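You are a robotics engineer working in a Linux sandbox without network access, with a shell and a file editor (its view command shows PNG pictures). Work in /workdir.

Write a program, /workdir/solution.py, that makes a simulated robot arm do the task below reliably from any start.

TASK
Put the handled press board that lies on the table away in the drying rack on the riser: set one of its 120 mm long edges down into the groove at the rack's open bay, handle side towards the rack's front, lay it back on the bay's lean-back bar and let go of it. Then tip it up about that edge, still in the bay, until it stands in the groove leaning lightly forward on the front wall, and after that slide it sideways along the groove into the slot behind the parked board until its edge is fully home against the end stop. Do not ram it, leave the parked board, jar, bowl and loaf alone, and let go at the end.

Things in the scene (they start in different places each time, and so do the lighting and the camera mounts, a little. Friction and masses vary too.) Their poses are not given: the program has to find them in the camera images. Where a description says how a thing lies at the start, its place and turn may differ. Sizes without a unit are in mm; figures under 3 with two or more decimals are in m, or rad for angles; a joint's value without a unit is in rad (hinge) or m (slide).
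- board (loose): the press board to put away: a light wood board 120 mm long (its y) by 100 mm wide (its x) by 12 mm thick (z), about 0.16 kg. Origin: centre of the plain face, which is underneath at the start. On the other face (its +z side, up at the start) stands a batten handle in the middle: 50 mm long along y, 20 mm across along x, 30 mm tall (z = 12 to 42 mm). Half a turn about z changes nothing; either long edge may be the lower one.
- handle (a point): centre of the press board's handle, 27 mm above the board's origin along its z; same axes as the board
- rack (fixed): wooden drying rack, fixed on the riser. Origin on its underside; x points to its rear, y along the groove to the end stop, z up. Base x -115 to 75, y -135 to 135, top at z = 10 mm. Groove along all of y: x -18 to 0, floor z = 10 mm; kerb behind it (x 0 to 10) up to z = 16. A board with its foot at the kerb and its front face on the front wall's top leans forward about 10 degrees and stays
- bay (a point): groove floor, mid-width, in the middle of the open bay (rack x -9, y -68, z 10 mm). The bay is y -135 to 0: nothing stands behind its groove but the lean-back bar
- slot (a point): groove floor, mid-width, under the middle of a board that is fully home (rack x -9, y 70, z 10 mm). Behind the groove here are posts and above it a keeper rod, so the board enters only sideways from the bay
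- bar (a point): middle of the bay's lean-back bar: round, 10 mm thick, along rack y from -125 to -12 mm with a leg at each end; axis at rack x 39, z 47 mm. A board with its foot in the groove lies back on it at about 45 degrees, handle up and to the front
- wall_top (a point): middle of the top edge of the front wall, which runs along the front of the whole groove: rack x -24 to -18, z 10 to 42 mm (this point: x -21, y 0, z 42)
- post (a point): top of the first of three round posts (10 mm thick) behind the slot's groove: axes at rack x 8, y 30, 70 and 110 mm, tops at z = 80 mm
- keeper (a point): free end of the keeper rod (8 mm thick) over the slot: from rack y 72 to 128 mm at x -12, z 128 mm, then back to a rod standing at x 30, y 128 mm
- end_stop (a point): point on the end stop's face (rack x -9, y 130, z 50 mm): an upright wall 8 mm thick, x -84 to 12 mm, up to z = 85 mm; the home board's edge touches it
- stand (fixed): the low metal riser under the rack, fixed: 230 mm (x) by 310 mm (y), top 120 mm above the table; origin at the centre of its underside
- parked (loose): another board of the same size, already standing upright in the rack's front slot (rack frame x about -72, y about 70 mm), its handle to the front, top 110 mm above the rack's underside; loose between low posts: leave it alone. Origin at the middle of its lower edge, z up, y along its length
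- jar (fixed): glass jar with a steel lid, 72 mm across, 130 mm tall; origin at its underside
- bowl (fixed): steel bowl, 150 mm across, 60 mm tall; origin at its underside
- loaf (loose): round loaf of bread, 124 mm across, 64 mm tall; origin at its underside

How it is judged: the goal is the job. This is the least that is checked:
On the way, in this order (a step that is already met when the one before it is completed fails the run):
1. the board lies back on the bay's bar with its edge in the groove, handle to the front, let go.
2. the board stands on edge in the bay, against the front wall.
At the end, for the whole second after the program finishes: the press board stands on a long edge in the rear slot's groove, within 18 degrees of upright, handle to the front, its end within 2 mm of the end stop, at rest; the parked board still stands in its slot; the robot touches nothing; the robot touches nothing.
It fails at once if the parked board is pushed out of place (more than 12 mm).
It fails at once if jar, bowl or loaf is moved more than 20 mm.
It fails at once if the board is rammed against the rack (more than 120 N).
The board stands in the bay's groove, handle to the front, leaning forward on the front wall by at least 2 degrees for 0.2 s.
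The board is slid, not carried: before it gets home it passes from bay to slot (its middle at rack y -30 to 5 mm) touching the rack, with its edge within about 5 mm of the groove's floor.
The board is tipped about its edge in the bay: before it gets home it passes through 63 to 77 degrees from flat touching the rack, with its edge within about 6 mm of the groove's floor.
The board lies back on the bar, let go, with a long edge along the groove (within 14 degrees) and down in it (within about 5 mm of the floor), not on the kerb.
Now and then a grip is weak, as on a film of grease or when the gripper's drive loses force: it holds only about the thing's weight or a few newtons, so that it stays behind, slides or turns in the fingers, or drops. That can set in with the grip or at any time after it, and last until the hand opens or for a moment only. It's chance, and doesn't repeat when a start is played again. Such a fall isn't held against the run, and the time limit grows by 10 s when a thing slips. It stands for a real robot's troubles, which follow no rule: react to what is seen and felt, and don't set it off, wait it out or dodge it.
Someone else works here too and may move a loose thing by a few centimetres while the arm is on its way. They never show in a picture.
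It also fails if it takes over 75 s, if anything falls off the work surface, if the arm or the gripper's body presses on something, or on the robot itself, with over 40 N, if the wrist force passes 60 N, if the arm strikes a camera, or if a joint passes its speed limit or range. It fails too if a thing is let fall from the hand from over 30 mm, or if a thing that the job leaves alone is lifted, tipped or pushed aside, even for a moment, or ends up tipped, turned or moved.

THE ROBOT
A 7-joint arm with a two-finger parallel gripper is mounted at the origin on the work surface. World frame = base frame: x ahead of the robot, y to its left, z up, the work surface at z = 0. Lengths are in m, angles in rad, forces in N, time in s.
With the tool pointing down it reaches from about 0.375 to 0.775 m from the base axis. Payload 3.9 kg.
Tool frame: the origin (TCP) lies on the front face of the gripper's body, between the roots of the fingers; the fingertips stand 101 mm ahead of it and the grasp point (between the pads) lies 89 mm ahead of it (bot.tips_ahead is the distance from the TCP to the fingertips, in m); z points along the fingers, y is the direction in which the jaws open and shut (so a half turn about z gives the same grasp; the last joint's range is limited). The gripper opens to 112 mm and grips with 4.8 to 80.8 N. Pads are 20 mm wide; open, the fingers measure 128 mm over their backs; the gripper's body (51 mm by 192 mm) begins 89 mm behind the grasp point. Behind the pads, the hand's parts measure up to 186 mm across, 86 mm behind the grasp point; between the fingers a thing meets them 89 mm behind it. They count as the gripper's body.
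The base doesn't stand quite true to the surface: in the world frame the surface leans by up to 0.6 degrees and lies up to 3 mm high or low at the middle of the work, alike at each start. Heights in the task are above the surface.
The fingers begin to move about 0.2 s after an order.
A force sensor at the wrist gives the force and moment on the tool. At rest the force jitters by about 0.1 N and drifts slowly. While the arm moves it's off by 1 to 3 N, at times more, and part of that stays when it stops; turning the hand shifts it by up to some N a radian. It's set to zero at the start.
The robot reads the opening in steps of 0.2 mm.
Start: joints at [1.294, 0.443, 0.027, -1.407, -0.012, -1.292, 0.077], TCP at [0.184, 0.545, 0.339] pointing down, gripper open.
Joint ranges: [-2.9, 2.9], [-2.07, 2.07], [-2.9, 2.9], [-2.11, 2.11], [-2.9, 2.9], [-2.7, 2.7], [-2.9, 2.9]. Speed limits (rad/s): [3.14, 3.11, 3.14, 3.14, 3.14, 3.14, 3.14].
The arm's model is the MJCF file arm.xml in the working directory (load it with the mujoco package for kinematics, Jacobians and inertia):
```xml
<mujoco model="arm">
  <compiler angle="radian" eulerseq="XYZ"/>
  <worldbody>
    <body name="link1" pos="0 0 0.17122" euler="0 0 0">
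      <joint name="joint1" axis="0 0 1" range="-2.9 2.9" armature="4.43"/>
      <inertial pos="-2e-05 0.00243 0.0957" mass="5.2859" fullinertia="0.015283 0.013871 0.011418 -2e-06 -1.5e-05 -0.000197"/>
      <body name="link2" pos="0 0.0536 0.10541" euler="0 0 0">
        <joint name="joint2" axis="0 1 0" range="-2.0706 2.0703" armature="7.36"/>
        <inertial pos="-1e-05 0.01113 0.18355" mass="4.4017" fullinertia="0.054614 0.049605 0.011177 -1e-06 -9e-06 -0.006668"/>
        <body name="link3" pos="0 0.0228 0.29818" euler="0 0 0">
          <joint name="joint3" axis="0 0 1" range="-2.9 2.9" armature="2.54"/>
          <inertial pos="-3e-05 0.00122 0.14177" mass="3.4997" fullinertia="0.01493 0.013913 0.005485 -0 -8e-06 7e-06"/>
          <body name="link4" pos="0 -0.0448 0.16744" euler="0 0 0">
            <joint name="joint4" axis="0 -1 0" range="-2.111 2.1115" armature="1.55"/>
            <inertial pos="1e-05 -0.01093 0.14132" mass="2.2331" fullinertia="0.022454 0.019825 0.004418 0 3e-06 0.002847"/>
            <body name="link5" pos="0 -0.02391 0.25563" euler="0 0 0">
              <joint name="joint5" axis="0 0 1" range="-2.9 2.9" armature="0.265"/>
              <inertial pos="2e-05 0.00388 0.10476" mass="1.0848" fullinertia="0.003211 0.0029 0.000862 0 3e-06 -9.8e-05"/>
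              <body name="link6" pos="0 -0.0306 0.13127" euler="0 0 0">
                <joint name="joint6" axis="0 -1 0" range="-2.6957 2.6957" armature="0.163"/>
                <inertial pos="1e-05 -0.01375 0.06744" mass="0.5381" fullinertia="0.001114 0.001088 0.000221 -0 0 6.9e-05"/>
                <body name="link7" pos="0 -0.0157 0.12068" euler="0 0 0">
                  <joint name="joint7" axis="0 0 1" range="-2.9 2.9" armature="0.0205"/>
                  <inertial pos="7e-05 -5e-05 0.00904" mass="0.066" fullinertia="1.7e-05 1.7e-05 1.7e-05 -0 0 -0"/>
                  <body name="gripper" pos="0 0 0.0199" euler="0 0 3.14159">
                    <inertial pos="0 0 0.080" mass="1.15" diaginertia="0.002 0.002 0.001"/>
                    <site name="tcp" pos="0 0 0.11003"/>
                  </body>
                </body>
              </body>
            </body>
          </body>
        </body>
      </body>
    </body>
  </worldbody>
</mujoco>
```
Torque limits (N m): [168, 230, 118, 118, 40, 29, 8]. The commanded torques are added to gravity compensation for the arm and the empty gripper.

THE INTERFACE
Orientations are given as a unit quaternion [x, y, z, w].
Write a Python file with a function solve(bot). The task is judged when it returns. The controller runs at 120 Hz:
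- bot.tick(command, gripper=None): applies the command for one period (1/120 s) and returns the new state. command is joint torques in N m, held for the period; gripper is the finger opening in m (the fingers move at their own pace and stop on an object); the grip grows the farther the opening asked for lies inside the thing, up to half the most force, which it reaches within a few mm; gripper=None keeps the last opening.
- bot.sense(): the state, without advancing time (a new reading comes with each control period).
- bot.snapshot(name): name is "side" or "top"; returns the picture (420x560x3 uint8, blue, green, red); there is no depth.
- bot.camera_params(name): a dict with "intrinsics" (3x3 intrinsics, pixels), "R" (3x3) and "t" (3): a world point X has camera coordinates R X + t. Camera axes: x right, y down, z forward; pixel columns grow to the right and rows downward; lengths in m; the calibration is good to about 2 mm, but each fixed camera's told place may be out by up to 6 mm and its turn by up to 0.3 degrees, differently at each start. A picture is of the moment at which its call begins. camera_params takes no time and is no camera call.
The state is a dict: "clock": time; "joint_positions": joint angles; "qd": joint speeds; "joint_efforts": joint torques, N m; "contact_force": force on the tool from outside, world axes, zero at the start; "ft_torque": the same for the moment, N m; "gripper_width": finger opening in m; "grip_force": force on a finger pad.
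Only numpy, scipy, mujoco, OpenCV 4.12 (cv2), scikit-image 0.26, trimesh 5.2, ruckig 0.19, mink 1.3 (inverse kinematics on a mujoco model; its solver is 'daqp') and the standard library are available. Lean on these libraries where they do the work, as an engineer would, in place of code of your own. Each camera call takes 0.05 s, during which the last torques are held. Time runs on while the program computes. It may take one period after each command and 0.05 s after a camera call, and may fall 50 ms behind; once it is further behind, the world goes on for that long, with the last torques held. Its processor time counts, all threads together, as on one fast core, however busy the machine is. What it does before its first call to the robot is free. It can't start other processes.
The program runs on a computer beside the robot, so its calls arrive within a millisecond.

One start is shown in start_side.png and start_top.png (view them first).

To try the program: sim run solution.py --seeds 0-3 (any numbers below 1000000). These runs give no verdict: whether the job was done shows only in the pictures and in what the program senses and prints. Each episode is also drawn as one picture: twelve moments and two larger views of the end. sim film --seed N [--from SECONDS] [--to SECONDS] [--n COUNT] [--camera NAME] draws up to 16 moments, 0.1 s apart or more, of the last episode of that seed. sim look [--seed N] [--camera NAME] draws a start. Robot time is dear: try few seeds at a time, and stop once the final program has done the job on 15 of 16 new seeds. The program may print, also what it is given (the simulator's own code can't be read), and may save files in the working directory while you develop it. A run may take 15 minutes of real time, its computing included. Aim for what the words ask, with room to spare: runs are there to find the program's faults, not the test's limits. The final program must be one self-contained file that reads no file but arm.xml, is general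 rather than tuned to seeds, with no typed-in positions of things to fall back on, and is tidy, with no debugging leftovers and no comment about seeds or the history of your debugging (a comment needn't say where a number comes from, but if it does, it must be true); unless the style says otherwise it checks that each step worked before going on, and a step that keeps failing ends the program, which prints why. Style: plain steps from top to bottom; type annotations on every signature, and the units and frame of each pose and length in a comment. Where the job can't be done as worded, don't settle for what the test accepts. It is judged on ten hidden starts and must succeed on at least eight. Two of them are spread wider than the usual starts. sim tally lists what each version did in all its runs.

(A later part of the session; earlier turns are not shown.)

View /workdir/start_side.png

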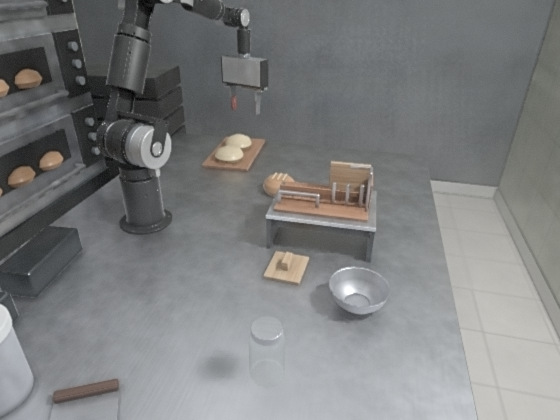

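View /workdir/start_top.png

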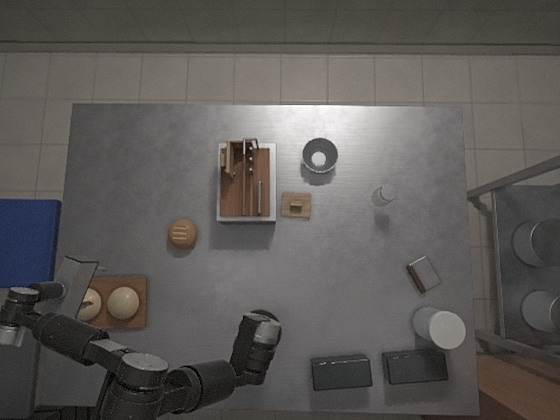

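```bash
cd /workdir; cat > solution.py <<'E'
"""Put the press board away in the drying rack: lay it on the bar, tip it up, slide it home.

Lengths are in m, angles in rad, forces in N and times in s. A pose is a 4x4 matrix. Frames:
  world, rack, board: as in the task; the board's +x is taken to point away from its lower edge.
  hand: the tool's axes, with the origin at the grasp point between the pads.
"""
from __future__ import annotations

import itertools
from collections import deque
from dataclasses import dataclass
from typing import Any, Callable

import cv2
import mink
import mujoco
import numpy as np
import ruckig
from scipy.optimize import differential_evolution
from scipy.spatial.transform import Rotation

Array = np.ndarray
Span = tuple[float, float]
Box = tuple[Span, Span, Span]  # x, y and z ranges, m
Path = Callable[[float], Array]  # progress (0 to 1) -> hand pose, world frame

# The press board; m, board frame.
SLAB: Box = ((-0.050, 0.050), (-0.060, 0.060), (0.0, 0.012))
HANDLE: Box = ((-0.010, 0.010), (-0.025, 0.025), (0.012, 0.042))

# The rack; m, rack frame.
BASE: Box = ((-0.115, 0.075), (-0.135, 0.135), (0.0, 0.010))
WALL: Box = ((-0.024, -0.018), (-0.135, 0.135), (0.010, 0.042))
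END_STOP: Box = ((-0.084, 0.012), (0.130, 0.138), (0.010, 0.085))
PARKED: Box = ((-0.078, -0.066), (0.010, 0.130), (0.010, 0.110))
BAR: Box = ((0.034, 0.044), (-0.125, -0.012), (0.042, 0.052))
BAR_LEGS: list[Box] = [((0.034, 0.044), (y - 0.005, y + 0.005), (0.010, 0.042)) for y in BAR[1]]
POSTS: list[Box] = [((0.003, 0.013), (y - 0.005, y + 0.005), (0.020, 0.080)) for y in (0.03, 0.07, 0.11)]
RACK_OBSTACLES: list[Box] = [
    BASE, WALL, END_STOP, BAR, *BAR_LEGS, *POSTS,
    ((-0.115, -0.058), (0.006, 0.134), (0.010, 0.112)),  # parked board and its handle, at any lean
    ((-0.016, 0.034), (0.068, 0.132), (0.010, 0.132)),  # keeper
    ((-0.140, 0.100), (-0.168, 0.168), (-0.120, 0.0)),  # riser, padded: the rack sits off-centre on it
]
FLOOR_Z = 0.010  # groove floor
BAY_Y, HOME_Y = -0.066, 0.070  # the board's middle in the bay and when home
REST_X = -0.007  # lower edge of the plain face when the board lies on the bar

# Angles of the board from flat, rad.
ENTRY_ANGLE, REST_ANGLE, STANDING_ANGLE = np.radians([55.0, 44.0, 100.5])

# Heights above the work surface and radii, m.
RISER_HEIGHT = 0.120
SAFE_HEIGHT = 0.290  # above everything in the scene
BOWL_RADIUS, BOWL_HEIGHT = 0.075, 0.060
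JAR_RADIUS, JAR_HEIGHT, LID_RADIUS = 0.036, 0.130, 0.030
WORK_AREA = ((0.18, 0.88), (-0.65, 0.60))  # x and y ranges searched for things; m, world frame

# The hand; m, hand frame.
GRASP_AHEAD = 0.089  # from the TCP to the grasp point
TIPS = 0.012  # from the grasp point to the fingertips
HAND_BODY: Box = ((-0.026, 0.026), (-0.096, 0.096), (-0.200, -0.086))
WRIST: Box = ((-0.045, 0.045), (-0.045, 0.045), (-0.360, -0.200))
FINGER: Box = ((-0.010, 0.010), (0.0, 0.009), (-0.086, TIPS))  # the +y finger of the shut hand

PERIOD = 1 / 120
TRIES = 4


class StepFailed(Exception):
    """A step did not work; the message says why."""


# ---------------------------------------------------------------- geometry

def pose(xyz: Any = (0, 0, 0), rotvec: Any = (0, 0, 0)) -> Array:
    """Pose from a translation (m) and a rotation vector (rad); both may be stacked."""
    xyz, rotvec = np.broadcast_arrays(np.asarray(xyz, float), np.asarray(rotvec, float))
    result = np.zeros(xyz.shape[:-1] + (4, 4))
    result[..., :3, :3] = Rotation.from_rotvec(rotvec.copy()).as_matrix()
    result[..., :3, 3] = xyz
    result[..., 3, 3] = 1.0
    return result


HALF_TURN = pose(rotvec=(0, 0, np.pi))
inverse = np.linalg.inv


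def apply(frame: Array, points: Any) -> Array:
    """Points (m) given in `frame`, expressed in that frame's parent."""
    return np.asarray(points) @ frame[:3, :3].T + frame[:3, 3]


def turn_between(start: Array, end: Array) -> Array:
    """Rotation vector (rad, in the frame of `start`) that turns one pose into the other."""
    return Rotation.from_matrix(start[:3, :3].T @ end[:3, :3]).as_rotvec()


def nearer_half_turn(frame: Array, reference: Array) -> Array:
    """The pose or its half turn about z, whichever is turned less from `reference`."""
    return min((frame, frame @ HALF_TURN), key=lambda f: np.linalg.norm(turn_between(reference, f)))


def at_height(frame: Array, height: float) -> Array:
    """The pose (world) moved vertically to `height` (m)."""
    return pose((0, 0, height - frame[2, 3])) @ frame


def line(start: Array, end: Array, hop: float = 0.0) -> Path:
    """Straight path between two poses (world), arched upwards by `hop` (m)."""
    shift, turn = end[:3, 3] - start[:3, 3], turn_between(start, end)
    return lambda s: pose(s * shift + (0, 0, 4 * hop * s * (1 - s))) @ start @ pose(rotvec=s * turn)


def on_edge(x: Any, y: Any, z: Any, angle: Any) -> Array:
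    """Board pose (rack frame) from the middle of its plain face's lower edge (m) and its angle (rad)."""
    x, y, z, angle = np.broadcast_arrays(x, y, z, angle)
    return pose(np.stack([x, y, z], -1), angle[..., None] * [0, -1, 0]) @ pose((SLAB[0][1], 0, 0))


def corners(box: Box) -> Array:
    """The eight corners of a box; m, in the box's frame."""
    return np.array(list(itertools.product(*box)))


def cells(span: Span, step: float) -> Array:
    """Centres of equal cells, about `step` (m) long, that fill `span` (m)."""
    count = max(1, round((span[1] - span[0]) / step))
    return span[0] + (np.arange(count) + 0.5) * (span[1] - span[0]) / count


def floor_grid(step: float) -> Array:
    """Grid of points `step` (m) apart on the work surface; m, world frame."""
    x, y = np.meshgrid(cells(WORK_AREA[0], step), cells(WORK_AREA[1], step))
    return np.dstack([x, y, np.zeros_like(x)])


class Shape:
    """Sample points about `step` (m) apart on the faces and edges of a box; m, in the box's frame."""

    def __init__(self, box: Box, step: float) -> None:
        faces, edges = [], []
        axes, size = np.eye(3), np.ptp(box, axis=1)
        for i, j, k in ((0, 1, 2), (1, 2, 0), (2, 0, 1)):
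            along_j, along_k = cells(box[j], step), cells(box[k], step)
            length = size[k] / len(along_k)
            area = length * size[j] / len(along_j)
            for side, c in itertools.product((0, 1), along_k):
                level, normal = box[i][side] * axes[i] + c * axes[k], (2 * side - 1) * axes[i]
                faces += [(level + b * axes[j], normal * area) for b in along_j]
                edges += [(level + box[j][end] * axes[j], length * axes[k], normal, (2 * end - 1) * axes[j])
                          for end in (0, 1)]
        self.face_points, self.face_areas = np.array(faces, np.float32).swapaxes(0, 1)
        self.edge_points, self.edge_steps, *self.edge_normals = np.array(edges, np.float32).swapaxes(0, 1)


SLAB_SHAPE, HANDLE_SHAPE = Shape(SLAB, 0.010), Shape(HANDLE, 0.010)
BASE_SHAPE, WALL_TOP_SHAPE = Shape(BASE, 0.006), Shape((*WALL[:2], (WALL[2][1],) * 2), 0.008)
ROD_SHAPES = [Shape(box, 0.005) for box in (BAR, *BAR_LEGS, *POSTS)]
ROUGH_RACK_SHAPES = [Shape(box, 0.018) for box in (BASE, WALL, END_STOP, PARKED)]
BODY_POINTS = np.vstack([Shape(box, 0.012).edge_points for box in (HAND_BODY, WRIST)]
                        + [Shape(HAND_BODY, 0.020).face_points])
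FINGER_POINTS = Shape(FINGER, 0.008).edge_points


def hand_points(opening: float) -> Array:
    """Points on the hand's surface with the jaws `opening` (m) apart; m, hand frame."""
    finger = FINGER_POINTS + (0, opening / 2, 0)
    return np.vstack([BODY_POINTS, finger, finger * (1, -1, 1)])


# ---------------------------------------------------------------- the arm

class Arm:
    """Joint servo with force-guarded moves of the hand."""

    BANDWIDTH = 26.0  # rad/s
    STIFFNESS = np.array([0.0, 0.0, 0.0, 0.0, 40.0, 40.0, 10.0])  # added at the wrist, N m/rad
    TORQUE_LIMITS = np.array([168.0, 230.0, 118.0, 118.0, 40.0, 29.0, 8.0])  # N m
    KNOCK = 18.0  # a force change that stops any move, N

    def __init__(self, bot: Any) -> None:
        spec = mujoco.MjSpec.from_file("arm.xml")
        spec.body("gripper").add_site(name="hand", pos=spec.site("tcp").pos + (0, 0, GRASP_AHEAD))
        spec.option.gravity = (0, 0, 0)  # the robot compensates gravity itself
        self.model = spec.compile()
        self.data = mujoco.MjData(self.model)
        self.kinematics = mink.Configuration(self.model)
        self.reach_task = mink.FrameTask("hand", "site", position_cost=1.0, orientation_cost=0.3)
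        self.elbow_task = mink.PostureTask(self.model, cost=[0, 0, 2e-3, 0, 0, 0, 0], gain=0.02)
        self.elbow_task.set_target(np.zeros(7))
        self.limits = [mink.ConfigurationLimit(self.model, min_distance_from_limits=0.04)]
        self.bot = bot
        self.state = bot.sense()
        self.parked_joints = np.array(self.state["joint_positions"])  # rad; out of the cameras' way
        self.joints, self.speeds = self.parked_joints.copy(), np.zeros(7)  # set point; rad, rad/s
        self.trim = np.zeros(7)  # integrated joint error, rad s
        self.opening = float(self.state["gripper_width"])  # ordered opening, m
        self.forces = deque([np.zeros(3)], maxlen=4)  # N, world frame
        self.held_width: float | None = None  # opening (m) on the handle while the board is carried

    @property
    def force(self) -> Array:
        """Smoothed force on the hand; N, world frame."""
        return np.mean(self.forces, axis=0)

    @property
    def hand(self) -> Array:
        """Hand pose at the set point, world frame."""
        self.kinematics.update(self.joints)
        return self.kinematics.get_transform_frame_to_world("hand", "site").as_matrix()

    def links(self) -> Array:
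        """Origins of the arm's links from base to gripper; m, world frame."""
        self.kinematics.update(self.joints)
        return self.kinematics.data.xpos.copy()

    def servo(self, joints: Array) -> None:
        """Track the next joint set point (rad) for one period."""
        speeds = (joints - self.joints) / PERIOD
        error = self.joints - self.state["joint_positions"]
        self.trim = np.clip(self.trim + error * PERIOD, -0.003, 0.003)
        drive = error + 5.0 * self.trim
        self.data.qpos, self.data.qvel = self.joints, speeds
        self.data.qacc = ((speeds - self.speeds) / PERIOD + self.BANDWIDTH ** 2 * drive
                          + 1.8 * self.BANDWIDTH * ((speeds + self.speeds) / 2 - self.state["qd"]))
        mujoco.mj_inverse(self.model, self.data)
        torques = self.data.qfrc_inverse + self.STIFFNESS * drive
        self.joints, self.speeds = joints, speeds
        self.state = self.bot.tick(np.clip(torques, -self.TORQUE_LIMITS, self.TORQUE_LIMITS), gripper=self.opening)
        self.forces.append(np.array(self.state["contact_force"]))

    def wait(self, seconds: float = PERIOD) -> None:
        """Hold still for `seconds` (s)."""
        for _ in range(round(seconds / PERIOD)):
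            self.servo(self.joints)

    def jaws(self, opening: float) -> float:
        """Order an opening (m), wait for the fingers to stop, and return the opening reached (m)."""
        self.opening = opening
        self.wait(0.3)
        for _ in range(25):
            before = self.state["gripper_width"]
            self.wait(0.1)
            if abs(self.state["gripper_width"] - before) < 0.0003:
                break
        return float(self.state["gripper_width"])

    def solve_joints(self, target: Array, guess: Array, rounds: int) -> Array:
        """Joint angles (rad) near `guess` for a hand pose (world); fails if it is out of reach."""
        self.kinematics.update(guess)
        self.reach_task.set_target(mink.SE3.from_matrix(target))
        for _ in range(rounds):
            step = mink.solve_ik(self.kinematics, [self.reach_task, self.elbow_task], 1.0, "daqp",
                                 damping=1e-6, limits=self.limits)
            self.kinematics.integrate_inplace(step / max(1.0, np.abs(step).max() / 0.5), 1.0)
        if np.linalg.norm(self.reach_task.compute_error(self.kinematics)) > 0.002:
            raise StepFailed("a pose is out of the arm's reach")
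        return self.kinematics.q

    def joints_for(self, target: Array) -> Array:
        """Joint angles (rad), elbow up, for a hand pose (world)."""
        guess = np.array([np.arctan2(target[1, 3], target[0, 3]), *self.parked_joints[1:]])
        return self.solve_joints(target, guess, 14)

    def can_reach(self, waypoints: list[Array], joints: Array | None = None) -> bool:
        """Whether the hand can pass straight through the poses (world), from `joints` (rad) if given."""
        try:
            joints = self.joints_for(waypoints[0]) if joints is None else joints
            for start, end in itertools.pairwise(waypoints):
                path = line(start, end)
                for s in (0.25, 0.5, 0.75, 1.0):
                    joints = self.solve_joints(path(s), joints, 4)
                self.wait()
        except StepFailed:
            return False
        return True

    def run(self, joints_at: Callable[[float], Array], rate: float, acceleration: float,
            touch: float | None) -> bool:
        """Run a path's progress from 0 to 1 (limits in 1/s, 1/s^2); True if a `touch` (N) ended it."""
        planner, order, output = ruckig.Ruckig(1, PERIOD), ruckig.InputParameter(1), ruckig.OutputParameter(1)
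        order.current_position, order.target_position = [0.0], [1.0]
        order.max_velocity, order.max_acceleration, order.max_jerk = [rate], [acceleration], [12 * acceleration]
        start_force = recent_force = self.force
        touched, trouble, result = False, None, ruckig.Result.Working
        while result == ruckig.Result.Working:
            result = planner.update(order, output)
            output.pass_to_input(order)
            self.servo(joints_at(output.new_position[0]))
            if touched or trouble:
                continue
            recent_force = recent_force + (self.force - recent_force) * PERIOD / 0.6  # follows sensor drift
            knocked = np.linalg.norm(self.force - start_force) > self.KNOCK
            if self.held_width is not None and self.state["gripper_width"] < self.held_width - 0.008:
                trouble = "the board slipped out of the hand"
            elif touch is not None:
                touched = bool(knocked or np.linalg.norm(self.force - recent_force) > touch)
            elif knocked:
                trouble = "the hand ran into something"
            if touched or trouble:
                order.control_interface = ruckig.ControlInterface.Velocity
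                order.max_jerk = [60 * acceleration]
        if trouble:
            raise StepFailed(trouble)
        return touched

    def follow(self, path: Path, speed: float = 0.35, turn_speed: float = 1.3, touch: float | None = None) -> bool:
        """Move the hand along a path (m/s, rad/s); True if a force step of `touch` (N) stopped it."""
        points = np.array([path(s)[:3, 3] for s in np.linspace(0, 1, 5)])
        length = max(np.linalg.norm(np.diff(points, axis=0), axis=1).sum(), 1e-4)
        angle = max(np.linalg.norm(turn_between(path(0.0), path(1.0))), 1e-4)
        return self.run(lambda s: self.solve_joints(path(s), self.joints, 2), min(speed / length, turn_speed / angle),
                        min((0.9 if touch is None else 0.3) / length, 3.0 / angle), touch)

    def move(self, target: Array, speed: float = 0.35, touch: float | None = None) -> bool:
        """Move the hand straight to a pose (world) at `speed` (m/s); True if a `touch` (N) stopped it."""
        return self.follow(line(self.hand, target), speed, touch=touch)

    def shift(self, offset: Array, speed: float = 0.35, touch: float | None = None) -> bool:
        """Move the hand by `offset` (m, world) at `speed` (m/s); True if a `touch` (N) stopped it."""
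        return self.move(pose(offset) @ self.hand, speed, touch)

    def swing(self, goal: Array) -> None:
        """Rise above everything, then go to the joint angles `goal` (rad)."""
        self.move(overhead(self.hand))
        start = self.joints
        travel = max(np.max(np.abs(goal - start) / [1, 1, 1, 1, 1.4, 1.4, 1.4]), 1e-4)
        self.run(lambda s: start + s * (goal - start), 1.4 / travel, 2.8 / travel, None)


def overhead(hand: Array) -> Array:
    """The hand pose (world), raised if need be until the whole hand is above everything."""
    lowest = apply(hand, hand_points(0.1))[:, 2].min()
    return pose((0, 0, max(0.0, SAFE_HEIGHT - lowest))) @ hand


# ---------------------------------------------------------------- pictures

@dataclass
class Camera:
    """Pinhole camera: a world point X (m) has camera coordinates R X + t."""

    K: Array
    R: Array
    t: Array

    @property
    def centre(self) -> Array:
        """Optical centre; m, world frame."""
        return -self.R.T @ self.t

    def project(self, points: Array) -> Array:
        """Pixels of world points (m)."""
        image = (points @ self.R.T + self.t) @ self.K.T
        return image[..., :2] / image[..., 2:]

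    def lift(self, pixels: Array, height: float) -> Array:
        """World points (m) at `height` (m) that are seen at the pixels."""
        rays = np.insert(np.asarray(pixels, float), 2, 1.0, axis=-1) @ inverse(self.K).T @ self.R
        return self.centre + rays * (height - self.centre[2]) / rays[..., 2:]


def lookup(image: Array, pixels: Array) -> Array:
    """Bilinear samples of an image at an (n, m, 2) array of pixels."""
    return cv2.remap(image, np.ascontiguousarray(pixels, np.float32), None, cv2.INTER_LINEAR)


class View:
    """One picture, reduced to the maps that shapes are matched against."""

    def __init__(self, camera: Camera, picture: Array) -> None:
        self.camera = camera
        image = picture.astype(np.float32)
        table = lookup(image, camera.project(floor_grid(0.03))).reshape(-1, 3) + 1.0
        tint = np.median(table / table.mean(axis=1, keepdims=True), axis=0)
        blue, green, red = (c / t for c, t in zip(cv2.split(cv2.GaussianBlur(image, (0, 0), 0.7)), tint))
        warmth = red - blue
        plateau = np.maximum(cv2.dilate(warmth, np.ones((7, 7))), 8.0 + 0.12 * green)
        self.wood = np.clip(4.0 * (warmth / plateau - 0.5), -1.0, 1.0)  # +1 on wood, -1 on grey
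        self.hue = (green - blue) / np.maximum(warmth, 1.0)  # higher on the boards than on the rack
        self.light = np.log(blue + green + red + 30.0)
        du, dv = cv2.Scharr(self.light, -1, 1, 0), cv2.Scharr(self.light, -1, 0, 1)
        strongest = cv2.dilate(cv2.magnitude(du, dv), np.ones((5, 5))) + 1.2
        self.slope = cv2.merge([du / strongest, dv / strongest])  # near unit length on a clear edge
        self.board = self.wood  # +1 on the press board, -1 off it, 0 where the picture cannot tell

    def hue_at(self, points: Array) -> float:
        """Typical hue of the wood seen at world points (m)."""
        pixels = self.camera.project(points)[None]
        wood = lookup(self.wood, pixels)
        return float(np.median(lookup(self.hue, pixels)[wood >= np.median(wood)]))

    def silhouette(self, parts: list[Array], margin: int) -> Array:
        """Mask of convex parts, each given by its corners (m, world), grown by `margin` pixels."""
        mask = np.zeros(self.wood.shape, np.uint8)
        for points in parts:
            cv2.fillConvexPoly(mask, cv2.convexHull(np.rint(self.camera.project(points)).astype(np.int32)), 1)
        return cv2.dilate(mask, np.ones((2 * margin + 1,) * 2)) > 0

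    def eyes(self, poses: Array) -> Array:
        """The camera's centre (m) in the frame of each pose (world)."""
        return np.einsum("nji,nj->ni", poses[:, :3, :3], self.camera.centre - poses[:, :3, 3]).astype(np.float32)

    def sight(self, poses: Array, points: Array) -> tuple[Array, Array]:
        """Pixels and depths (m) of local points (m) for each pose (world)."""
        matrix = (self.camera.K @ np.column_stack([self.camera.R, self.camera.t]) @ poses).astype(np.float32)
        u, v, depths = (matrix[:, :, :3] @ points.T + matrix[:, :, 3:]).swapaxes(0, 1)
        return np.dstack([u / depths, v / depths]), depths

    def cover(self, evidence: Array, shape: Shape, poses: Array, weights: Any = 1.0) -> Array:
        """Sum of an evidence map over the pixels of a box's silhouette, for each pose (world)."""
        pixels, depths = self.sight(poses, shape.face_points)
        facing = self.eyes(poses) @ shape.face_areas.T - np.sum(shape.face_points * shape.face_areas, axis=1)
        areas = np.maximum(facing, 0.0) * float(self.camera.K[0, 0]) ** 2 / (depths * depths * depths)
        return np.sum(areas * weights * lookup(evidence, pixels), axis=1)

    def outline(self, shape: Shape, poses: Array) -> Array:
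        """Length, in pixels, of picture edges under a box's visible edges, for each pose (world)."""
        pixels = self.sight(poses, shape.edge_points)[0]
        steps = self.sight(poses, shape.edge_points + shape.edge_steps)[0] - pixels
        eyes = self.eyes(poses)
        first, second = (eyes @ n.T - np.sum(shape.edge_points * n, axis=1) for n in shape.edge_normals)
        visible = np.clip(0.5 + 2.5 * np.maximum(first, second), 0.0, 1.0)  # fades as a face turns away
        slope = lookup(self.slope, pixels)
        return np.sum(visible * np.abs(slope[..., 0] * steps[..., 1] - slope[..., 1] * steps[..., 0]), axis=1)

    def patches(self, evidence: Array, height: float, least_area: float) -> list[Array]:
        """Flat poses (world, at `height` m, y along the long side) of patches over `least_area` (m^2)."""
        mask = cv2.morphologyEx((evidence > 0.2).astype(np.uint8), cv2.MORPH_OPEN, np.ones((3, 3)))
        found = []
        for contour in cv2.findContours(mask, cv2.RETR_EXTERNAL, cv2.CHAIN_APPROX_SIMPLE)[0]:
            border = self.camera.lift(contour[:, 0], height)[:, :2].astype(np.float32)
            centre, size, degrees = cv2.minAreaRect(border)
            inside = all(low < value < high for value, (low, high) in zip(centre, WORK_AREA))
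            if inside and cv2.contourArea(border) > least_area:
                found.append(pose((*centre, height), (0, 0, np.radians(degrees + 90 * (size[0] > size[1])))))
        return found


def rough_rack_score(view: View, poses: Array) -> Array:
    """How well each rack pose (world) explains the wooden patch; tells front from rear."""
    return (sum(view.cover(view.wood, shape, poses) for shape in ROUGH_RACK_SHAPES)
            + 2.0 * (view.outline(ROUGH_RACK_SHAPES[0], poses) - view.cover(view.wood, ROD_SHAPES[0], poses)))


def rack_score(view: View, poses: Array) -> Array:
    """How well each rack pose (world) explains the base, the wall's top and the steel rods."""
    rods = sum(view.cover(view.wood, shape, poses) for shape in ROD_SHAPES)
    return (view.cover(view.wood, BASE_SHAPE, poses) + view.outline(WALL_TOP_SHAPE, poses)
            + 2.0 * (view.outline(BASE_SHAPE, poses) - rods))


def board_score(views: list[View], poses: Array) -> Array:
    """How well each board pose (world) explains the pictures."""
    total = np.zeros(len(poses))
    for view in views:
        eyes = view.eyes(poses)[:, None]
        rays = HANDLE_SHAPE.face_points - eyes
        crossing = np.abs(eyes + rays * (SLAB[2][1] / 2 - eyes[..., 2:]) / (rays[..., 2:] + 1e-9))
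        beyond_slab = np.maximum(crossing[..., 0] - SLAB[0][1], crossing[..., 1] - SLAB[1][1])  # m
        handle_side = np.clip(1.0 + 2.0 * eyes[:, 0, 2], 0.0, 1.0)
        total += view.cover(view.board, SLAB_SHAPE, poses)
        total += view.cover(view.board, HANDLE_SHAPE, poses, np.clip(beyond_slab / 0.02, 0.0, 1.0))
        total += 2.0 * (view.outline(SLAB_SHAPE, poses) + handle_side * view.outline(HANDLE_SHAPE, poses))
    return total


def board_agreement(views: list[View], board: Array) -> float:
    """Near 1 if the pictures show the board at this pose (world), below 0 if they do not."""
    agreeing = sum(view.cover(view.board, SLAB_SHAPE, board[None])[0] for view in views)
    telling = sum(view.cover(np.abs(view.board), SLAB_SHAPE, board[None])[0] for view in views)
    return float(agreeing / (telling + 20.0))


def find_rim(views: list[View], grid: Array, allowed: Array, radius: float, height: float) -> Array:
    """The allowed grid point (m, world) under a level rim (`radius`, `height`, m) that all views show."""
    step = grid[0, 1, 0] - grid[0, 0, 0]
    span = np.arange(-round(radius / step) - 3, round(radius / step) + 4) * step
    offsets = span[None, :] + 1j * span[:, None]
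    ring = np.exp(-0.5 * ((np.abs(offsets) - radius) / step) ** 2 + 2j * np.angle(offsets))
    votes = allowed.astype(float)
    for view in views:
        sharp = view.light - cv2.GaussianBlur(view.light, (0, 0), 1.5)  # leaves out soft shadows
        dy, dx = np.gradient(lookup(sharp, view.camera.project(grid + (0, 0, height))))
        direction = (dx + 1j * dy) ** 2 / (dx ** 2 + dy ** 2 + 0.004 ** 2)
        match = cv2.filter2D(direction.real, -1, ring.real) + cv2.filter2D(direction.imag, -1, ring.imag)
        votes *= np.maximum(cv2.dilate(match, np.ones((3, 3))), 0.0)
    return grid.reshape(-1, 3)[votes.argmax()]


def around(frame: Array) -> Callable[[Array], Array]:
    """Maps rows of local offsets to poses near `frame`: x, y (m), turn (rad), z (m), two tilts (rad)."""
    def build(offsets: Array) -> Array:
        full = np.pad(offsets, ((0, 0), (0, 6 - offsets.shape[1])))
        tilted = pose(full[:, [0, 1, 3]], full[:, [4, 5, 2]] * [1, 1, 0])
        return frame @ tilted @ pose(rotvec=full[:, [2]] * [0, 0, 1])
    return build


class Scene:
    """Where things are, from the two cameras. Poses and points are in the world frame, m."""

    def __init__(self, arm: Arm) -> None:
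        self.arm = arm
        self.cameras: dict[str, Camera] = {}
        for name in ("top", "side"):
            told = arm.bot.camera_params(name)
            self.cameras[name] = Camera(*(np.array(told[key], float) for key in ("intrinsics", "R", "t")))
        views = self.pictures(3)
        self.rack = self.find_rack(*views)
        self.board = self.find_board_on_table(views)
        self.bowl, self.jar = self.find_bowl_and_jar(views)
        # What tells the board from the other wood later on: its hue, and what stood where without it.
        board_hue = views[0].hue_at(apply(self.board, SLAB_SHAPE.face_points))
        self.rack_hues = [view.hue_at(apply(self.rack, BASE_SHAPE.face_points)) for view in views]
        self.hue_gap = max(board_hue - self.rack_hues[0], 0.05)
        self.backgrounds = []
        for view, rack_hue in zip(views, self.rack_hues):
            start_place = view.silhouette([apply(self.board, corners(box)) for box in (SLAB, HANDLE)], 4)
            wooden = (cv2.dilate(view.wood, np.ones((3, 3))) > -0.5) & ~start_place
            self.backgrounds.append((wooden, wooden & (self.paleness(view, rack_hue) > 0)))

    def pictures(self, count: int) -> list[View]:
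        """The top and the side view, each the mean of `count` pictures."""
        views = []
        for name, camera in self.cameras.items():
            shots = []
            for _ in range(count):
                self.arm.wait(0.05)
                shots.append(self.arm.bot.snapshot(name))
            views.append(View(camera, np.mean(shots, axis=0, dtype=np.float32)))
        return views

    def search(self, score: Callable[[Array], Array], build: Callable[[Array], Array], reach: tuple[float, ...],
               rounds: int = 30) -> tuple[float, Array]:
        """Best score and pose among `build(offsets)` with offsets (m, rad) within +-`reach`."""
        def cost(offsets: Array) -> Array:
            self.arm.wait()
            return -score(build(offsets.T))

        result = differential_evolution(
            cost, [(-r, r) for r in reach], strategy="randtobest1bin", maxiter=rounds, popsize=14, tol=0.0,
            mutation=(0.4, 0.9), recombination=0.9, x0=np.zeros(len(reach)), polish=False, vectorized=True,
            updating="deferred", rng=0)
        return -float(result.fun), build(result.x[None])[0]

    def find_rack(self, top: View, side: View) -> Array:
        """The rack's pose. Also trims both cameras so that they agree on it."""
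        guesses = [patch @ turn @ pose((-np.mean(BASE[0]), 0, 0))
                   for patch in top.patches(top.wood, RISER_HEIGHT, 0.03) for turn in (np.eye(4), HALF_TURN)]
        if not guesses:
            raise StepFailed("the rack is not in the picture")
        fits = [self.search(lambda p: rough_rack_score(top, p), around(g), (0.05, 0.05, 0.7), 20) for g in guesses]
        rack = max(fits, key=lambda fit: fit[0])[1]
        rack = self.search(lambda p: rack_score(top, p), around(rack), (0.01, 0.01, 0.06), 20)[1]
        from_side = self.search(lambda p: rack_score(side, p), around(rack), (0.045, 0.025), 20)[1]
        # Least-squares meeting point of the two lines of sight and the riser's known height.
        sightings = [(top.camera, rack[:3, 3].copy()), (side.camera, from_side[:3, 3])]
        normal, right = np.diag([0.0, 0.0, 3.0]), np.array([0.0, 0.0, 3.0 * RISER_HEIGHT])
        for camera, point in sightings:
            ray = (point - camera.centre) / np.linalg.norm(point - camera.centre)
            across = np.eye(3) - np.outer(ray, ray)
            normal, right = normal + across, right + across @ point
        rack[:3, 3] = np.linalg.solve(normal, right)
        for camera, point in sightings:
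            camera.K[:2, 2] += camera.project(point) - camera.project(rack[:3, 3])
        return rack

    def find_board_on_table(self, views: list[View]) -> Array:
        """The board's pose at the start, flat on the table."""
        top = views[0]
        riser = apply(self.rack, corners(RACK_OBSTACLES[-1])[1::2] * (0.9, 0.9, 1))
        rack_parts = [riser] + [apply(self.rack, corners(box)) for box in RACK_OBSTACLES[:-1]]
        top.board = np.where(top.silhouette(rack_parts, 0), np.float32(0), top.wood)
        guesses = [at_height(patch, self.table_z) for patch in top.patches(top.board, SLAB[2][1], 0.005)]
        fits = [self.search(lambda p: board_score([top], p), around(g), (0.02, 0.02, 1.6)) for g in guesses]
        if not fits:
            raise StepFailed("the board is not in the picture")
        return self.fit_board(views, around(max(fits, key=lambda fit: fit[0])[1]), (0.008, 0.008, 0.08))[1]

    def find_bowl_and_jar(self, views: list[View]) -> tuple[Array, Array]:
        """The points on the table under the bowl and under the jar."""
        grid = floor_grid(0.003)
        free = np.any(np.abs(apply(inverse(self.rack), grid)[..., :2] - (np.mean(BASE[0]), 0)) > (0.14, 0.18), axis=2)
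        free &= lookup(views[0].wood, views[0].camera.project(grid + (0, 0, JAR_HEIGHT))) < 0
        bowl = find_rim(views, grid, free, BOWL_RADIUS, BOWL_HEIGHT)
        self.arm.wait(0.05)
        free &= np.linalg.norm(grid - bowl, axis=2) > 0.1
        return bowl, find_rim(views, grid, free, LID_RADIUS, JAR_HEIGHT)

    @property
    def table_z(self) -> float:
        """Height of the work surface; m, world frame."""
        return self.rack[2, 3] - RISER_HEIGHT

    def paleness(self, view: View, rack_hue: float) -> Array:
        """Map that is +1 on wood of the board's hue and -1 on the rack's wood and on grey."""
        return np.minimum(view.wood, np.clip(4.0 * ((view.hue - rack_hue) / self.hue_gap - 0.5), -1.0, 1.0))

    def look(self) -> list[View]:
        """Fresh views, with the evidence for the board worked out."""
        views = self.pictures(1)
        cube = corners(((-0.05, 0.05),) * 3)
        hiders = [np.vstack([a + cube, b + cube]) for a, b in itertools.pairwise(self.arm.links())]
        half = self.arm.state["gripper_width"] / 2
        finger = corners(FINGER) + (0, half, 0)
        hiders += [apply(self.arm.hand, part) for part in (corners(HAND_BODY), finger, finger * (1, -1, 1))]
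        hiders.append(self.jar + corners(((-LID_RADIUS, LID_RADIUS),) * 2 + ((JAR_HEIGHT - 0.015, JAR_HEIGHT),)))
        for view, rack_hue, (wooden, pale) in zip(views, self.rack_hues, self.backgrounds):
            evidence = np.where(wooden, self.paleness(view, rack_hue), view.wood)
            evidence[pale] = np.minimum(evidence[pale], 0.0)
            hidden = view.silhouette(hiders, 1)
            evidence[hidden] = np.maximum(evidence[hidden], 0.0)
            view.slope[hidden & (view.wood < -0.9)] = 0.0
            view.board = evidence
        return views

    def fit_board(self, views: list[View], build: Callable[[Array], Array], reach: tuple[float, ...],
                  rounds: int = 30) -> tuple[float, Array]:
        """Best score and board pose among `build(offsets)` with offsets (m, rad) within +-`reach`."""
        return self.search(lambda poses: board_score(views, poses), build, reach, rounds)

    def see_board(self, build: Callable[[Array], Array], reach: tuple[float, ...]) -> Array:
        """Look for the board where it is expected (offsets in m, rad) and return its pose."""
        views = self.look()
        board = self.fit_board(views, build, reach, 8 * len(reach))[1]
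        if board_agreement(views, board) < 0.5:
            raise StepFailed("the board is not where it should be")
        self.board = board
        return board

    def search_for_board(self) -> None:
        """Find the board wherever it has come to lie."""
        views = self.look()
        standing = self.rack @ on_edge(0.0, 0.0, FLOOR_Z, STANDING_ANGLE)
        fits = [self.fit_board(views, around(standing), (0.005, 0.09, 0.03, 0.012, 0.03, 0.3))]
        for height in (self.table_z, self.rack[2, 3] + 0.04):
            for patch in views[0].patches(views[0].board, height, 0.002):
                fits.append(self.fit_board(views, around(patch), (0.03, 0.03, 1.6, 0.04, 1.0, 1.0), 50))
        board = max(fits, key=lambda fit: fit[0])[1]
        board = self.fit_board(views, around(board), (0.01, 0.01, 0.2, 0.01, 0.2, 0.2), 40)[1]
        if board_agreement(views, board) < 0.5:
            raise StepFailed("the board cannot be found")
        if board[2, 3] < self.table_z + 0.01 and board[2, 2] > 0.98:
            flat = pose((*board[:2, 3], self.table_z), (0, 0, np.arctan2(board[1, 0], board[0, 0])))
            board = self.fit_board(views, around(flat), (0.008, 0.008, 0.08))[1]
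        self.board = board

    def clearance(self, points: Array, poses: list[Array]) -> float:
        """Least distance (m) from local points (m), put at each pose, to the rack, riser, bowl or jar."""
        world = np.vstack([apply(frame, points) for frame in poses])
        local = apply(inverse(self.rack), world)
        gaps = [np.abs(local - np.mean(box, axis=1)) - np.ptp(box, axis=1) / 2 for box in RACK_OBSTACLES]
        for base, radius, height in ((self.bowl, BOWL_RADIUS, BOWL_HEIGHT), (self.jar, JAR_RADIUS, JAR_HEIGHT)):
            gaps.append(np.column_stack([np.hypot(*(world - base)[:, :2].T) - radius, world[:, 2] - height]))
        return float(min(np.min(np.linalg.norm(np.maximum(gap, 0.0), axis=1) + np.minimum(gap.max(axis=1), 0.0))
                         for gap in gaps))

    def in_groove(self) -> tuple[float, float] | None:
        """The board's rack y (m) and angle from flat (rad) if its long edge is down in the groove."""
        board = nearer_half_turn(inverse(self.rack) @ self.board, on_edge(0.0, 0.0, 0.0, 1.2))
        foot = apply(board, (SLAB[0][0], 0, 0))
        if board[1, 1] > np.cos(0.15) and -0.017 < foot[0] < 0.006 and abs(foot[2] - FLOOR_Z) < 0.006:
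            return float(board[1, 3]), float(np.arctan2(board[2, 0], board[0, 0]))
        return None

    def lies_on_bar(self) -> bool:
        """Whether the board was last seen lying back on the bar with its edge in the groove."""
        place = self.in_groove()
        return place is not None and abs(place[0] - BAY_Y) < 0.025 and abs(place[1] - REST_ANGLE) < 0.15

    def stands(self) -> bool:
        """Whether the board was last seen standing in the groove, leaning forward."""
        place = self.in_groove()
        return place is not None and abs(place[1] - STANDING_ANGLE) < 0.12


# ---------------------------------------------------------------- step 1: lay the board on the bar

@dataclass
class Grasp:
    """A way to take the board by its handle."""

    board: Array  # board pose, world frame, +x towards the edge that will be uppermost
    hand: Array  # hand pose, board frame
    width: float  # of the handle between the pads, m
    opening: float  # of the jaws on the way in, m

    def approach(self, distance: float) -> Array:
        """Hand pose (world) `distance` (m) short of the grasp."""
        return self.board @ self.hand @ pose((0, 0, -distance))


STANDOFF = 0.065  # from the grasp to where the hand takes a last look, m
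ENTRY_X, ENTRY_Z = 0.003, 0.024  # lower edge between wall and bar, above the kerb; m, rack frame
OVER_BAY = on_edge(-0.038, BAY_Y, 0.078, 0.0)  # board flat above wall and bar, rack frame
OVER_GROOVE = on_edge(ENTRY_X, BAY_Y, 0.055, ENTRY_ANGLE)  # board tilted for entry, rack frame


def choose_grasp(arm: Arm, scene: Scene) -> Grasp:
    """The grasp to use: across the handle if the wide hand has room, else slanted on the handle's ends."""
    across = pose((0, 0, 0.031), (0, np.pi, 0)) @ pose(rotvec=(0, 0, np.pi / 2))
    styles = [(across, 0.020, 0.060), (across, 0.020, 0.042)]
    styles += [(pose((0, 0, 0.033), (0, np.pi + slant, 0)), 0.050, 0.085) for slant in (0.5, 0.8)]
    seated = [scene.rack @ on_edge(REST_X, BAY_Y, FLOOR_Z, angle) for angle in (ENTRY_ANGLE, REST_ANGLE)]
    ranked = []
    for rank, (hand, width, opening) in enumerate(styles):
        for board in (scene.board, scene.board @ HALF_TURN):
            grasp = Grasp(board, hand, width, opening)
            way_in = [grasp.approach(d) for d in (0.0, STANDOFF / 2, STANDOFF)]
            room = scene.clearance(hand_points(opening), way_in + [pose((0, 0, 0.05)) @ way_in[-1]])
            turn = np.linalg.norm(turn_between(board, seated[0]))
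            if room > 0.002 and way_in[0][2, 2] < -0.3:
                ranked.append((0.001 * rank + 0.0002 * turn - min(room, 0.016), grasp))
            arm.wait()
    for _, grasp in sorted(ranked, key=lambda entry: entry[0]):
        nearer = nearer_half_turn(grasp.approach(0.0), arm.hand)
        for hand in (nearer, nearer @ HALF_TURN):
            grasp.hand = inverse(grasp.board) @ hand
            carried = [board @ grasp.hand for board in (scene.rack @ OVER_BAY, scene.rack @ OVER_GROOVE, *seated)]
            if arm.can_reach([overhead(grasp.approach(STANDOFF)), hand, overhead(hand), *carried]):
                return grasp
    raise StepFailed("there is no room or reach to take the board by its handle")


def pick_up(arm: Arm, scene: Scene) -> Grasp:
    """Go to the board, follow it if it has been moved meanwhile, and grip its handle."""
    grasp = choose_grasp(arm, scene)
    for _ in range(TRIES):
        arm.opening = grasp.opening
        hover = grasp.approach(STANDOFF)
        if np.linalg.norm(turn_between(arm.hand, hover)) > 0.5 or np.linalg.norm((arm.hand - hover)[:3, 3]) > 0.1:
            arm.swing(arm.joints_for(overhead(hover)))
        arm.move(hover)
        planned = scene.board
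        change = inverse(planned) @ scene.see_board(around(planned), (0.06, 0.06, 0.7))
        if np.linalg.norm(change[:3, 3]) < 0.007 and abs(change[1, 0]) < 0.12:
            break
        print("The board has been moved; following it.")
        grasp = choose_grasp(arm, scene)
    else:
        raise StepFailed("the board does not stay put")
    if arm.move(grasp.approach(0.0), 0.06, touch=6.0):
        short = np.linalg.norm((arm.hand - grasp.approach(0.0))[:3, 3])
        arm.move(arm.hand @ pose((0, 0, -0.004)))
        if short > 0.008:
            raise StepFailed("the fingers met something on the way to the handle")
    width = arm.jaws(0.0)
    if abs(width - grasp.width) > 0.004:
        raise StepFailed(f"the jaws closed to {1000 * width:.0f} mm, not on the handle")
    arm.held_width = width
    grasp.hand = inverse(grasp.board) @ arm.hand
    return grasp


def carry_to_bay(arm: Arm, scene: Scene, grasp: Grasp) -> None:
    """Lift the board clear of its neighbours and bring it, tilted, above the bay's groove."""
    points = np.vstack([SLAB_SHAPE.edge_points, apply(grasp.hand, hand_points(grasp.width))])
    sidesteps = [np.zeros(3)] + [r * np.array([np.cos(a), np.sin(a), 0.0])
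                                 for r in (0.02, 0.04) for a in np.arange(8) * np.pi / 4]
    best_room, lifted = -np.inf, grasp.board
    for sidestep in sidesteps if grasp.board[2, 3] < RISER_HEIGHT / 2 else sidesteps[:1]:
        column = [pose(sidestep + (0, 0, rise)) @ grasp.board for rise in (0.03, 0.09)]
        room = scene.clearance(points, column)
        arm.wait()
        if room > best_room:
            best_room, lifted = room, column[0]
        if room > 0.012:
            break
    arm.move(lifted @ grasp.hand, 0.1)
    over_bay = scene.rack @ OVER_BAY
    raised = at_height(lifted, max(over_bay[2, 3], lifted[2, 3] + 0.03))
    crossing = line(raised, over_bay)
    if scene.clearance(points, [crossing(s) for s in np.linspace(0, 1, 12)]) > 0.012:
        route = [raised, over_bay]
    else:
        route = [at_height(lifted, SAFE_HEIGHT + 0.03), at_height(over_bay, SAFE_HEIGHT)]
    for board in (*route, scene.rack @ OVER_GROOVE):
        arm.move(board @ grasp.hand)


def see_board_in_hand(arm: Arm, scene: Scene, grasp: Grasp) -> Array:
    """The hand's pose in the board frame as seen now: the board may have slid or turned between the pads."""
    hand, board_in_hand = arm.hand, inverse(grasp.hand)

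    def slipped(offsets: Array) -> Array:
        return hand @ pose(offsets[:, :3], offsets[:, 3:] * [0, 1, 0]) @ board_in_hand

    seen = scene.see_board(slipped, (0.03, 0.015, 0.025, 0.6))
    if np.linalg.norm(turn_between(hand @ board_in_hand, seen)) < 0.07:  # within the cameras' scatter
        seen[:3, :3] = (hand @ board_in_hand)[:3, :3]
    return inverse(seen) @ hand


def set_down_in_groove(arm: Arm, scene: Scene, hand_on_board: Array) -> None:
    """Feel for the front wall and the groove's floor with the board's edge, then lay it on the bar."""
    rear, up = scene.rack[:3, 0], scene.rack[:3, 2]
    entry = scene.rack @ on_edge(ENTRY_X, BAY_Y, ENTRY_Z, ENTRY_ANGLE) @ hand_on_board
    if scene.clearance(hand_points(arm.held_width), [entry]) < 0.004:
        raise StepFailed("the board has turned too far in the hand")
    if arm.move(entry, 0.05, touch=6.0):
        raise StepFailed("the board met something above the groove")
    if not arm.shift(-0.022 * rear, 0.012, touch=3.0):
        raise StepFailed("the front wall was not felt")
    arm.shift(0.002 * rear)
    if not arm.shift(-0.023 * up, 0.012, touch=3.0):
        raise StepFailed("the groove's floor was not felt")
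    arm.shift(0.0015 * up)
    start = arm.hand
    foot = pose(apply(start @ inverse(hand_on_board), (SLAB[0][0], 0, 0)))
    lay_back = (ENTRY_ANGLE - REST_ANGLE) * scene.rack[:3, 1]
    arm.follow(lambda s: foot @ pose(rotvec=s * lay_back) @ inverse(foot) @ start, turn_speed=0.25, touch=3.0)


def let_go(arm: Arm) -> None:
    """Open the jaws a little and draw the hand straight back."""
    width, arm.held_width = arm.held_width, None
    if width is not None:
        arm.jaws(width + 0.016)
    arm.move(arm.hand @ pose((0, 0, -0.06)), 0.15)


def lay_on_bar(arm: Arm, scene: Scene) -> None:
    """Step 1: set the board's edge into the bay's groove, lay it back on the bar and let go."""
    if scene.lies_on_bar():
        return
    grasp = pick_up(arm, scene)
    carry_to_bay(arm, scene, grasp)
    set_down_in_groove(arm, scene, see_board_in_hand(arm, scene, grasp))
    let_go(arm)
    scene.see_board(around(scene.rack @ on_edge(REST_X, BAY_Y, FLOOR_Z, REST_ANGLE)), (0.02, 0.03, 0.3, 0.02, 0.3, 0.3))
    if not scene.lies_on_bar():
        raise StepFailed("the board does not lie on the bar with its edge in the groove")


# ---------------------------------------------------------------- step 2: tip it up

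FORK_OPENING = 0.046  # m
FORK_REACH = 0.078  # from the board's lower edge to the fingertips, m


def go_over(arm: Arm, target: Array, onward: list[Array]) -> Array:
    """Bring the hand over the board to a pose (world), or its half turn, from which `onward` is in reach.

    Returns the turn that was used (hand frame)."""
    first = inverse(target) @ nearer_half_turn(target, arm.hand)
    if np.linalg.norm((arm.hand - target)[:3, 3]) < 0.2:
        if arm.can_reach([arm.hand] + [p @ first for p in (target, *onward)], arm.joints):
            arm.follow(line(arm.hand, target @ first, hop=0.035))
            return first
    for turn in (first, first @ HALF_TURN):
        if arm.can_reach([p @ turn for p in (overhead(target), target, *onward)]):
            arm.swing(arm.joints_for(overhead(target) @ turn))
            arm.move(target @ turn)
            return turn
    raise StepFailed("the board is out of the arm's reach")


def tip_up(arm: Arm, scene: Scene) -> None:
    """Step 2: straddle the board's upper edge with open jaws and swing it up onto the front wall."""
    if scene.stands():
        return
    lay_on_bar(arm, scene)
    y = scene.in_groove()[0]
    along_board = pose(rotvec=(0, -np.pi / 2, 0)) @ pose(rotvec=(0, 0, np.pi / 2))

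    def fork(angle: float, reach: float = FORK_REACH, across: float = FORK_OPENING / 2) -> Array:
        """Hand pose (world) at a board angle (rad); its middle is `across` (m) before the plain face."""
        place = pose((reach + TIPS + SLAB[0][0], 0, across))
        return scene.rack @ on_edge(REST_X, y, FLOOR_Z, angle) @ place @ along_board

    straddling, outside = (fork(REST_ANGLE, reach, SLAB[2][1] / 2) for reach in (FORK_REACH, 0.125))
    nearly_up, past_wall = np.radians([78.0, 112.0])
    arm.opening = FORK_OPENING
    turn = go_over(arm, outside, [straddling, fork(nearly_up), fork(past_wall)])
    if arm.move(straddling @ turn, 0.06, touch=6.0):
        raise StepFailed("the fingers met something at the board's upper edge")
    arm.move(fork(REST_ANGLE) @ turn, 0.04)
    if arm.follow(lambda s: fork(REST_ANGLE + s * (nearly_up - REST_ANGLE)) @ turn, turn_speed=0.5, touch=8.0):
        raise StepFailed("the board jammed while being tipped")
    if not arm.follow(lambda s: fork(nearly_up + s * (past_wall - nearly_up)) @ turn, turn_speed=0.2, touch=3.5):
        raise StepFailed("the board did not come up against the front wall")
    # The rear fingertip now lies on the standing board, which fixes the groove's place by touch.
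    fingertip = apply(inverse(scene.rack) @ arm.hand @ inverse(turn) @ inverse(along_board),
                      (-TIPS, 0, -FORK_OPENING / 2))
    scene.groove_shift = fingertip[0] - (fingertip[2] - FLOOR_Z) / np.tan(STANDING_ANGLE)
    arm.shift(0.010 * scene.rack[:3, 0], 0.05)
    arm.shift(0.050 * scene.rack[:3, 2], 0.2)
    see_board_standing(scene, y)
    if not scene.stands():
        raise StepFailed("the board does not stand against the front wall")


def see_board_standing(scene: Scene, y: float) -> None:
    """Look for the board standing in the groove near rack `y` (m)."""
    scene.see_board(lambda o: scene.rack @ on_edge(o[:, 0], y + o[:, 1], FLOOR_Z + 0.002, STANDING_ANGLE + o[:, 2]),
                    (0.004, 0.03, 0.4))


# ---------------------------------------------------------------- step 3: slide it home

PUSH_HEIGHT = 0.062  # of the fingertips; m, rack frame


def slide_home(arm: Arm, scene: Scene) -> None:
    """Step 3: push the board's trailing end with shut fingers until the end stop is felt."""
    tip_up(arm, scene)
    y = scene.in_groove()[0]
    along, up = scene.rack[:3, 1], scene.rack[:3, 2]
    x = apply(on_edge(scene.groove_shift, 0.0, FLOOR_Z, STANDING_ANGLE), (0.01, 0, SLAB[2][1] / 2))[0]

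    def pusher(board_y: float, rake: float) -> Array:
        """Hand pose (world), fingertips leading by `rake` (rad), at the end of a board at rack `board_y` (m)."""
        tips = pose((x, board_y + SLAB[1][0] + FINGER[0][0], PUSH_HEIGHT), (np.pi + rake, 0, 0))
        return scene.rack @ tips @ pose((0, 0, -TIPS), (0, 0, np.pi / 2))

    rake = next((r for r in (0.14, 0.0, -0.1) if arm.can_reach([pusher(y - 0.02, r)])), None)
    if rake is None:
        raise StepFailed("the board's end is out of the arm's reach")
    behind = pusher(y - 0.02, rake)
    arm.opening = 0.0
    turn = go_over(arm, pose(0.065 * up) @ behind, [behind, pusher(HOME_Y + 0.02, rake)])
    if arm.move(behind @ turn, 0.08, touch=6.0):
        raise StepFailed("the fingers met something behind the board's end")
    if arm.move(pusher(HOME_Y - 0.018, rake) @ turn, 0.05, touch=9.0):
        raise StepFailed("the board stuck in the groove")
    if not arm.shift(0.036 * along, 0.012, touch=8.0):
        raise StepFailed("the end stop was not felt")
    arm.shift(-0.025 * along, 0.08)
    arm.move(overhead(arm.hand))
    see_board_standing(scene, HOME_Y)
    if not scene.stands() or abs(scene.in_groove()[0] - HOME_Y) > 0.008:
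        raise StepFailed("the board is not seen standing at the end stop")


# ---------------------------------------------------------------- the job

def attempt(name: str, step: Callable[[Arm, Scene], None], arm: Arm, scene: Scene) -> None:
    """Run a step; when it fails, let go, clear the view, find the board again and repeat it."""
    for tries_left in reversed(range(TRIES)):
        try:
            step(arm, scene)
            print(f"{arm.state['clock']:.1f} s: {name}: done")
            return
        except StepFailed as reason:
            print(f"{arm.state['clock']:.1f} s: {name}: {reason}")
        let_go(arm)
        arm.swing(arm.parked_joints)
        if tries_left:
            scene.search_for_board()
    raise StepFailed(f"'{name}' failed {TRIES} times")


def solve(bot: Any) -> None:
    """Do the job, or print why it could not be done."""
    cv2.setNumThreads(1)
    arm = Arm(bot)
    try:
        scene = Scene(arm)
        attempt("lay the board on the bar", lay_on_bar, arm, scene)
        attempt("tip the board up", tip_up, arm, scene)
        attempt("slide the board home", slide_home, arm, scene)
    except StepFailed as reason:
        print(f"Stopped: {reason}.")
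    arm.wait(0.3)
E
sed -i 's|^        self.bowl, self.jar = self.find_bowl_and_jar(views)|&\n        self.groove_shift = 0.0  # where the groove is felt less where it is seen; m along rack x|' solution.py
cat > devtail.py <<'E'

# ---- dev logging
import pickle as _pk, hashlib as _h, traceback as _tb
_solve=solve; _L={'t':[],'shots':[],'see':[],'ev':[]}
class _Bot:
    def __init__(s,b): s.b=b; s.camera_params=b.camera_params; s.sense=b.sense
    def snapshot(s,n):
        p=s.b.snapshot(n); _L['shots'].append((s.b.sense()['clock'],n,p)); return p
    def tick(s,c,gripper=None):
        st=s.b.tick(c,gripper=gripper); a=_L['arm']
        _L['t'].append(np.r_[st['clock'],a.joints,st['joint_positions'],c,st['contact_force'],st['ft_torque'],st['gripper_width'],st['grip_force']]); return st
_ai=Arm.__init__
def _ai2(s,b): _ai(s,b); _L['arm']=s
Arm.__init__=_ai2
_run=Arm.run
def _run2(s,f,r,a,touch):
    t0=s.state['clock']; res=_run(s,f,r,a,touch); sc=_L.get('scene')
    _L['ev'].append((t0,s.state['clock'],touch,res))
    if res and sc: print(f"   touch {touch} at {s.state['clock']:.1f} hand in rack",(1e3*(inverse(sc.rack)@s.hand)[:3,3]).round(1))
    return res
Arm.run=_run2
_si=Scene.__init__
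def _si2(s,a):
    _si(s,a); _L['scene']=s
    print('   rack',s.rack[:3,3].round(3),round(np.degrees(np.arctan2(s.rack[1,0],s.rack[0,0]))),'board',s.board[:2,3].round(3),'gap',round(s.hue_gap,2),'t',round(a.state['clock'],1))
Scene.__init__=_si2
_lk=Scene.look
def _lk2(s):
    v=_lk(s); _L['see'].append(dict(t=s.arm.state['clock'],q=s.arm.joints.copy(),w=s.arm.state['gripper_width'],ev=[x.board.astype(np.float16) for x in v],pics=[p[2] for p in _L['shots'][-2:]])); return v
Scene.look=_lk2
_ba=board_agreement
def board_agreement(v,b):
    r=_ba(v,b); sc=_L['scene']; _L['see'][-1]['pose']=b.copy()
    l=nearer_half_turn(inverse(sc.rack)@b,on_edge(0.,0.,0.,1.2))
    print(f"   see {sc.arm.state['clock']:.1f} agree {r:.2f} foot",(1e3*apply(l,(-.05,0,0))).round(1),'ang',round(np.degrees(np.arctan2(l[2,0],l[0,0])),1),'ydir',np.degrees(l[[0,2],1]).round(1),'moved',(1e3*(b-sc.board)[:3,3]).round(0))
    return r
_pu=pick_up
def pick_up(a,s):
    g=_pu(a,s); print(f"   grasp w {g.width} open {g.opening} at {a.state['clock']:.1f} force {a.state['grip_force']:.0f}"); return g
def solve(bot):
    try: _solve(_Bot(bot))
    except Exception: print(_tb.format_exc())
    sc=_L.pop('scene',None); _L.pop('arm')
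    if sc: _L['rack']=sc.rack; _L['cams']=[(c.K,c.R,c.t) for c in sc.cameras.values()]; print('   groove_shift',round(1e3*sc.groove_shift,1))
    _L['told']={n:bot.camera_params(n) for n in('top','side')}
    _L['end']=[bot.snapshot(n) for n in('top','side')]
    k=_h.md5(_L['told']['top']['R'].tobytes()).hexdigest()[:8]; _L['t']=np.array(_L['t'])
    _pk.dump(_L,open(f'data/{k}.pkl','wb')); print('KEY',k)
E
cat > dev.sh <<'E'
#!/bin/bash
cat solution.py $2 devtail.py > dev.py; sim run dev.py --seeds $1 > dev.log 2>&1
python3 - <<'P'
import re,os
t=open('dev.log').read()
for blk in re.split(r'(?m)^(?=seed \d+)',t):
    m=re.match(r'seed (\d+).*?KEY (\w+)',blk,re.S)
    if m: os.rename(f'data/{m[2]}.pkl',f'data/r{m[1]}.pkl')
P
grep -v KEY dev.log
E
chmod +x dev.sh
cat > fake.py <<'E'
# offline dry run against the arm model and stored pictures
import sys,pickle,time,numpy as np,mujoco,solution as S
class B:
    def __init__(s,k):
        s.d=pickle.load(open(f'data/s{k}.pkl','rb'));s.m=mujoco.MjModel.from_xml_path('arm.xml');s.m.opt.gravity[:]=0;s.m.opt.timestep=1/480;s.D=mujoco.MjData(s.m);s.D.qpos=[1.294,0.443,0.027,-1.407,-0.012,-1.292,0.077];s.w=.112;s.i=0
    def sense(s): return dict(clock=s.D.time,joint_positions=s.D.qpos.copy(),qd=s.D.qvel.copy(),contact_force=np.zeros(3),gripper_width=s.w)
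    def tick(s,c,gripper=None):
        s.D.qfrc_applied=c;mujoco.mj_step(s.m,s.D,4);s.w=max(gripper,.02 if s.w<.07 else .05);return s.sense()
    def snapshot(s,n): s.i+=1;return s.d[n][s.i%3]
    def camera_params(s,n): return s.d[n+'_p']
if __name__=='__main__':
  for k in range(16):
    a=S.Arm(B(k));t=time.time();sc=S.Scene(a);t1=a.state['clock']
    g=S.pick_up(a,sc);t2=a.state['clock'];S.carry_to_bay(a,sc,g)
    print(k,sc.rack[:3,3].round(3),sc.board[:2,3].round(3),sc.jar[:2].round(2),round(sc.hue_gap,2),g.width,g.opening,np.round([t1,t2,a.state['clock'],time.time()-t],1),a.joints.round(2))
E
OMP_NUM_THREADS=1 python3 fake.py
```

```text
0 [0.555 0.078 0.12 ] [ 0.461 -0.346] [ 0.51 -0.48] 0.08 0.02 0.06 [ 1.8  7.7 12.2  0.7] [ 0.63  0.74 -0.   -1.41 -0.6  -1.76 -2.18]
1 [0.498 0.234 0.119] [ 0.455 -0.276] [ 0.46 -0.46] 0.16 0.02 0.06 [ 1.8  7.6 12.2  0.7] [ 0.95  0.69 -0.   -1.52 -0.63 -1.69 -2.19]
Traceback (most recent call last):
  File "/workdir/fake.py", line 14, in <module>
    g=S.pick_up(a,sc);t2=a.state['clock'];S.carry_to_bay(a,sc,g)
  File "/workdir/solution.py", line 731, in pick_up
    grasp = choose_grasp(arm, scene)
  File "/workdir/solution.py", line 726, in choose_grasp
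    raise StepFailed("there is no room or reach to take the board by its handle")
solution.StepFailed: there is no room or reach to take the board by its handle
```

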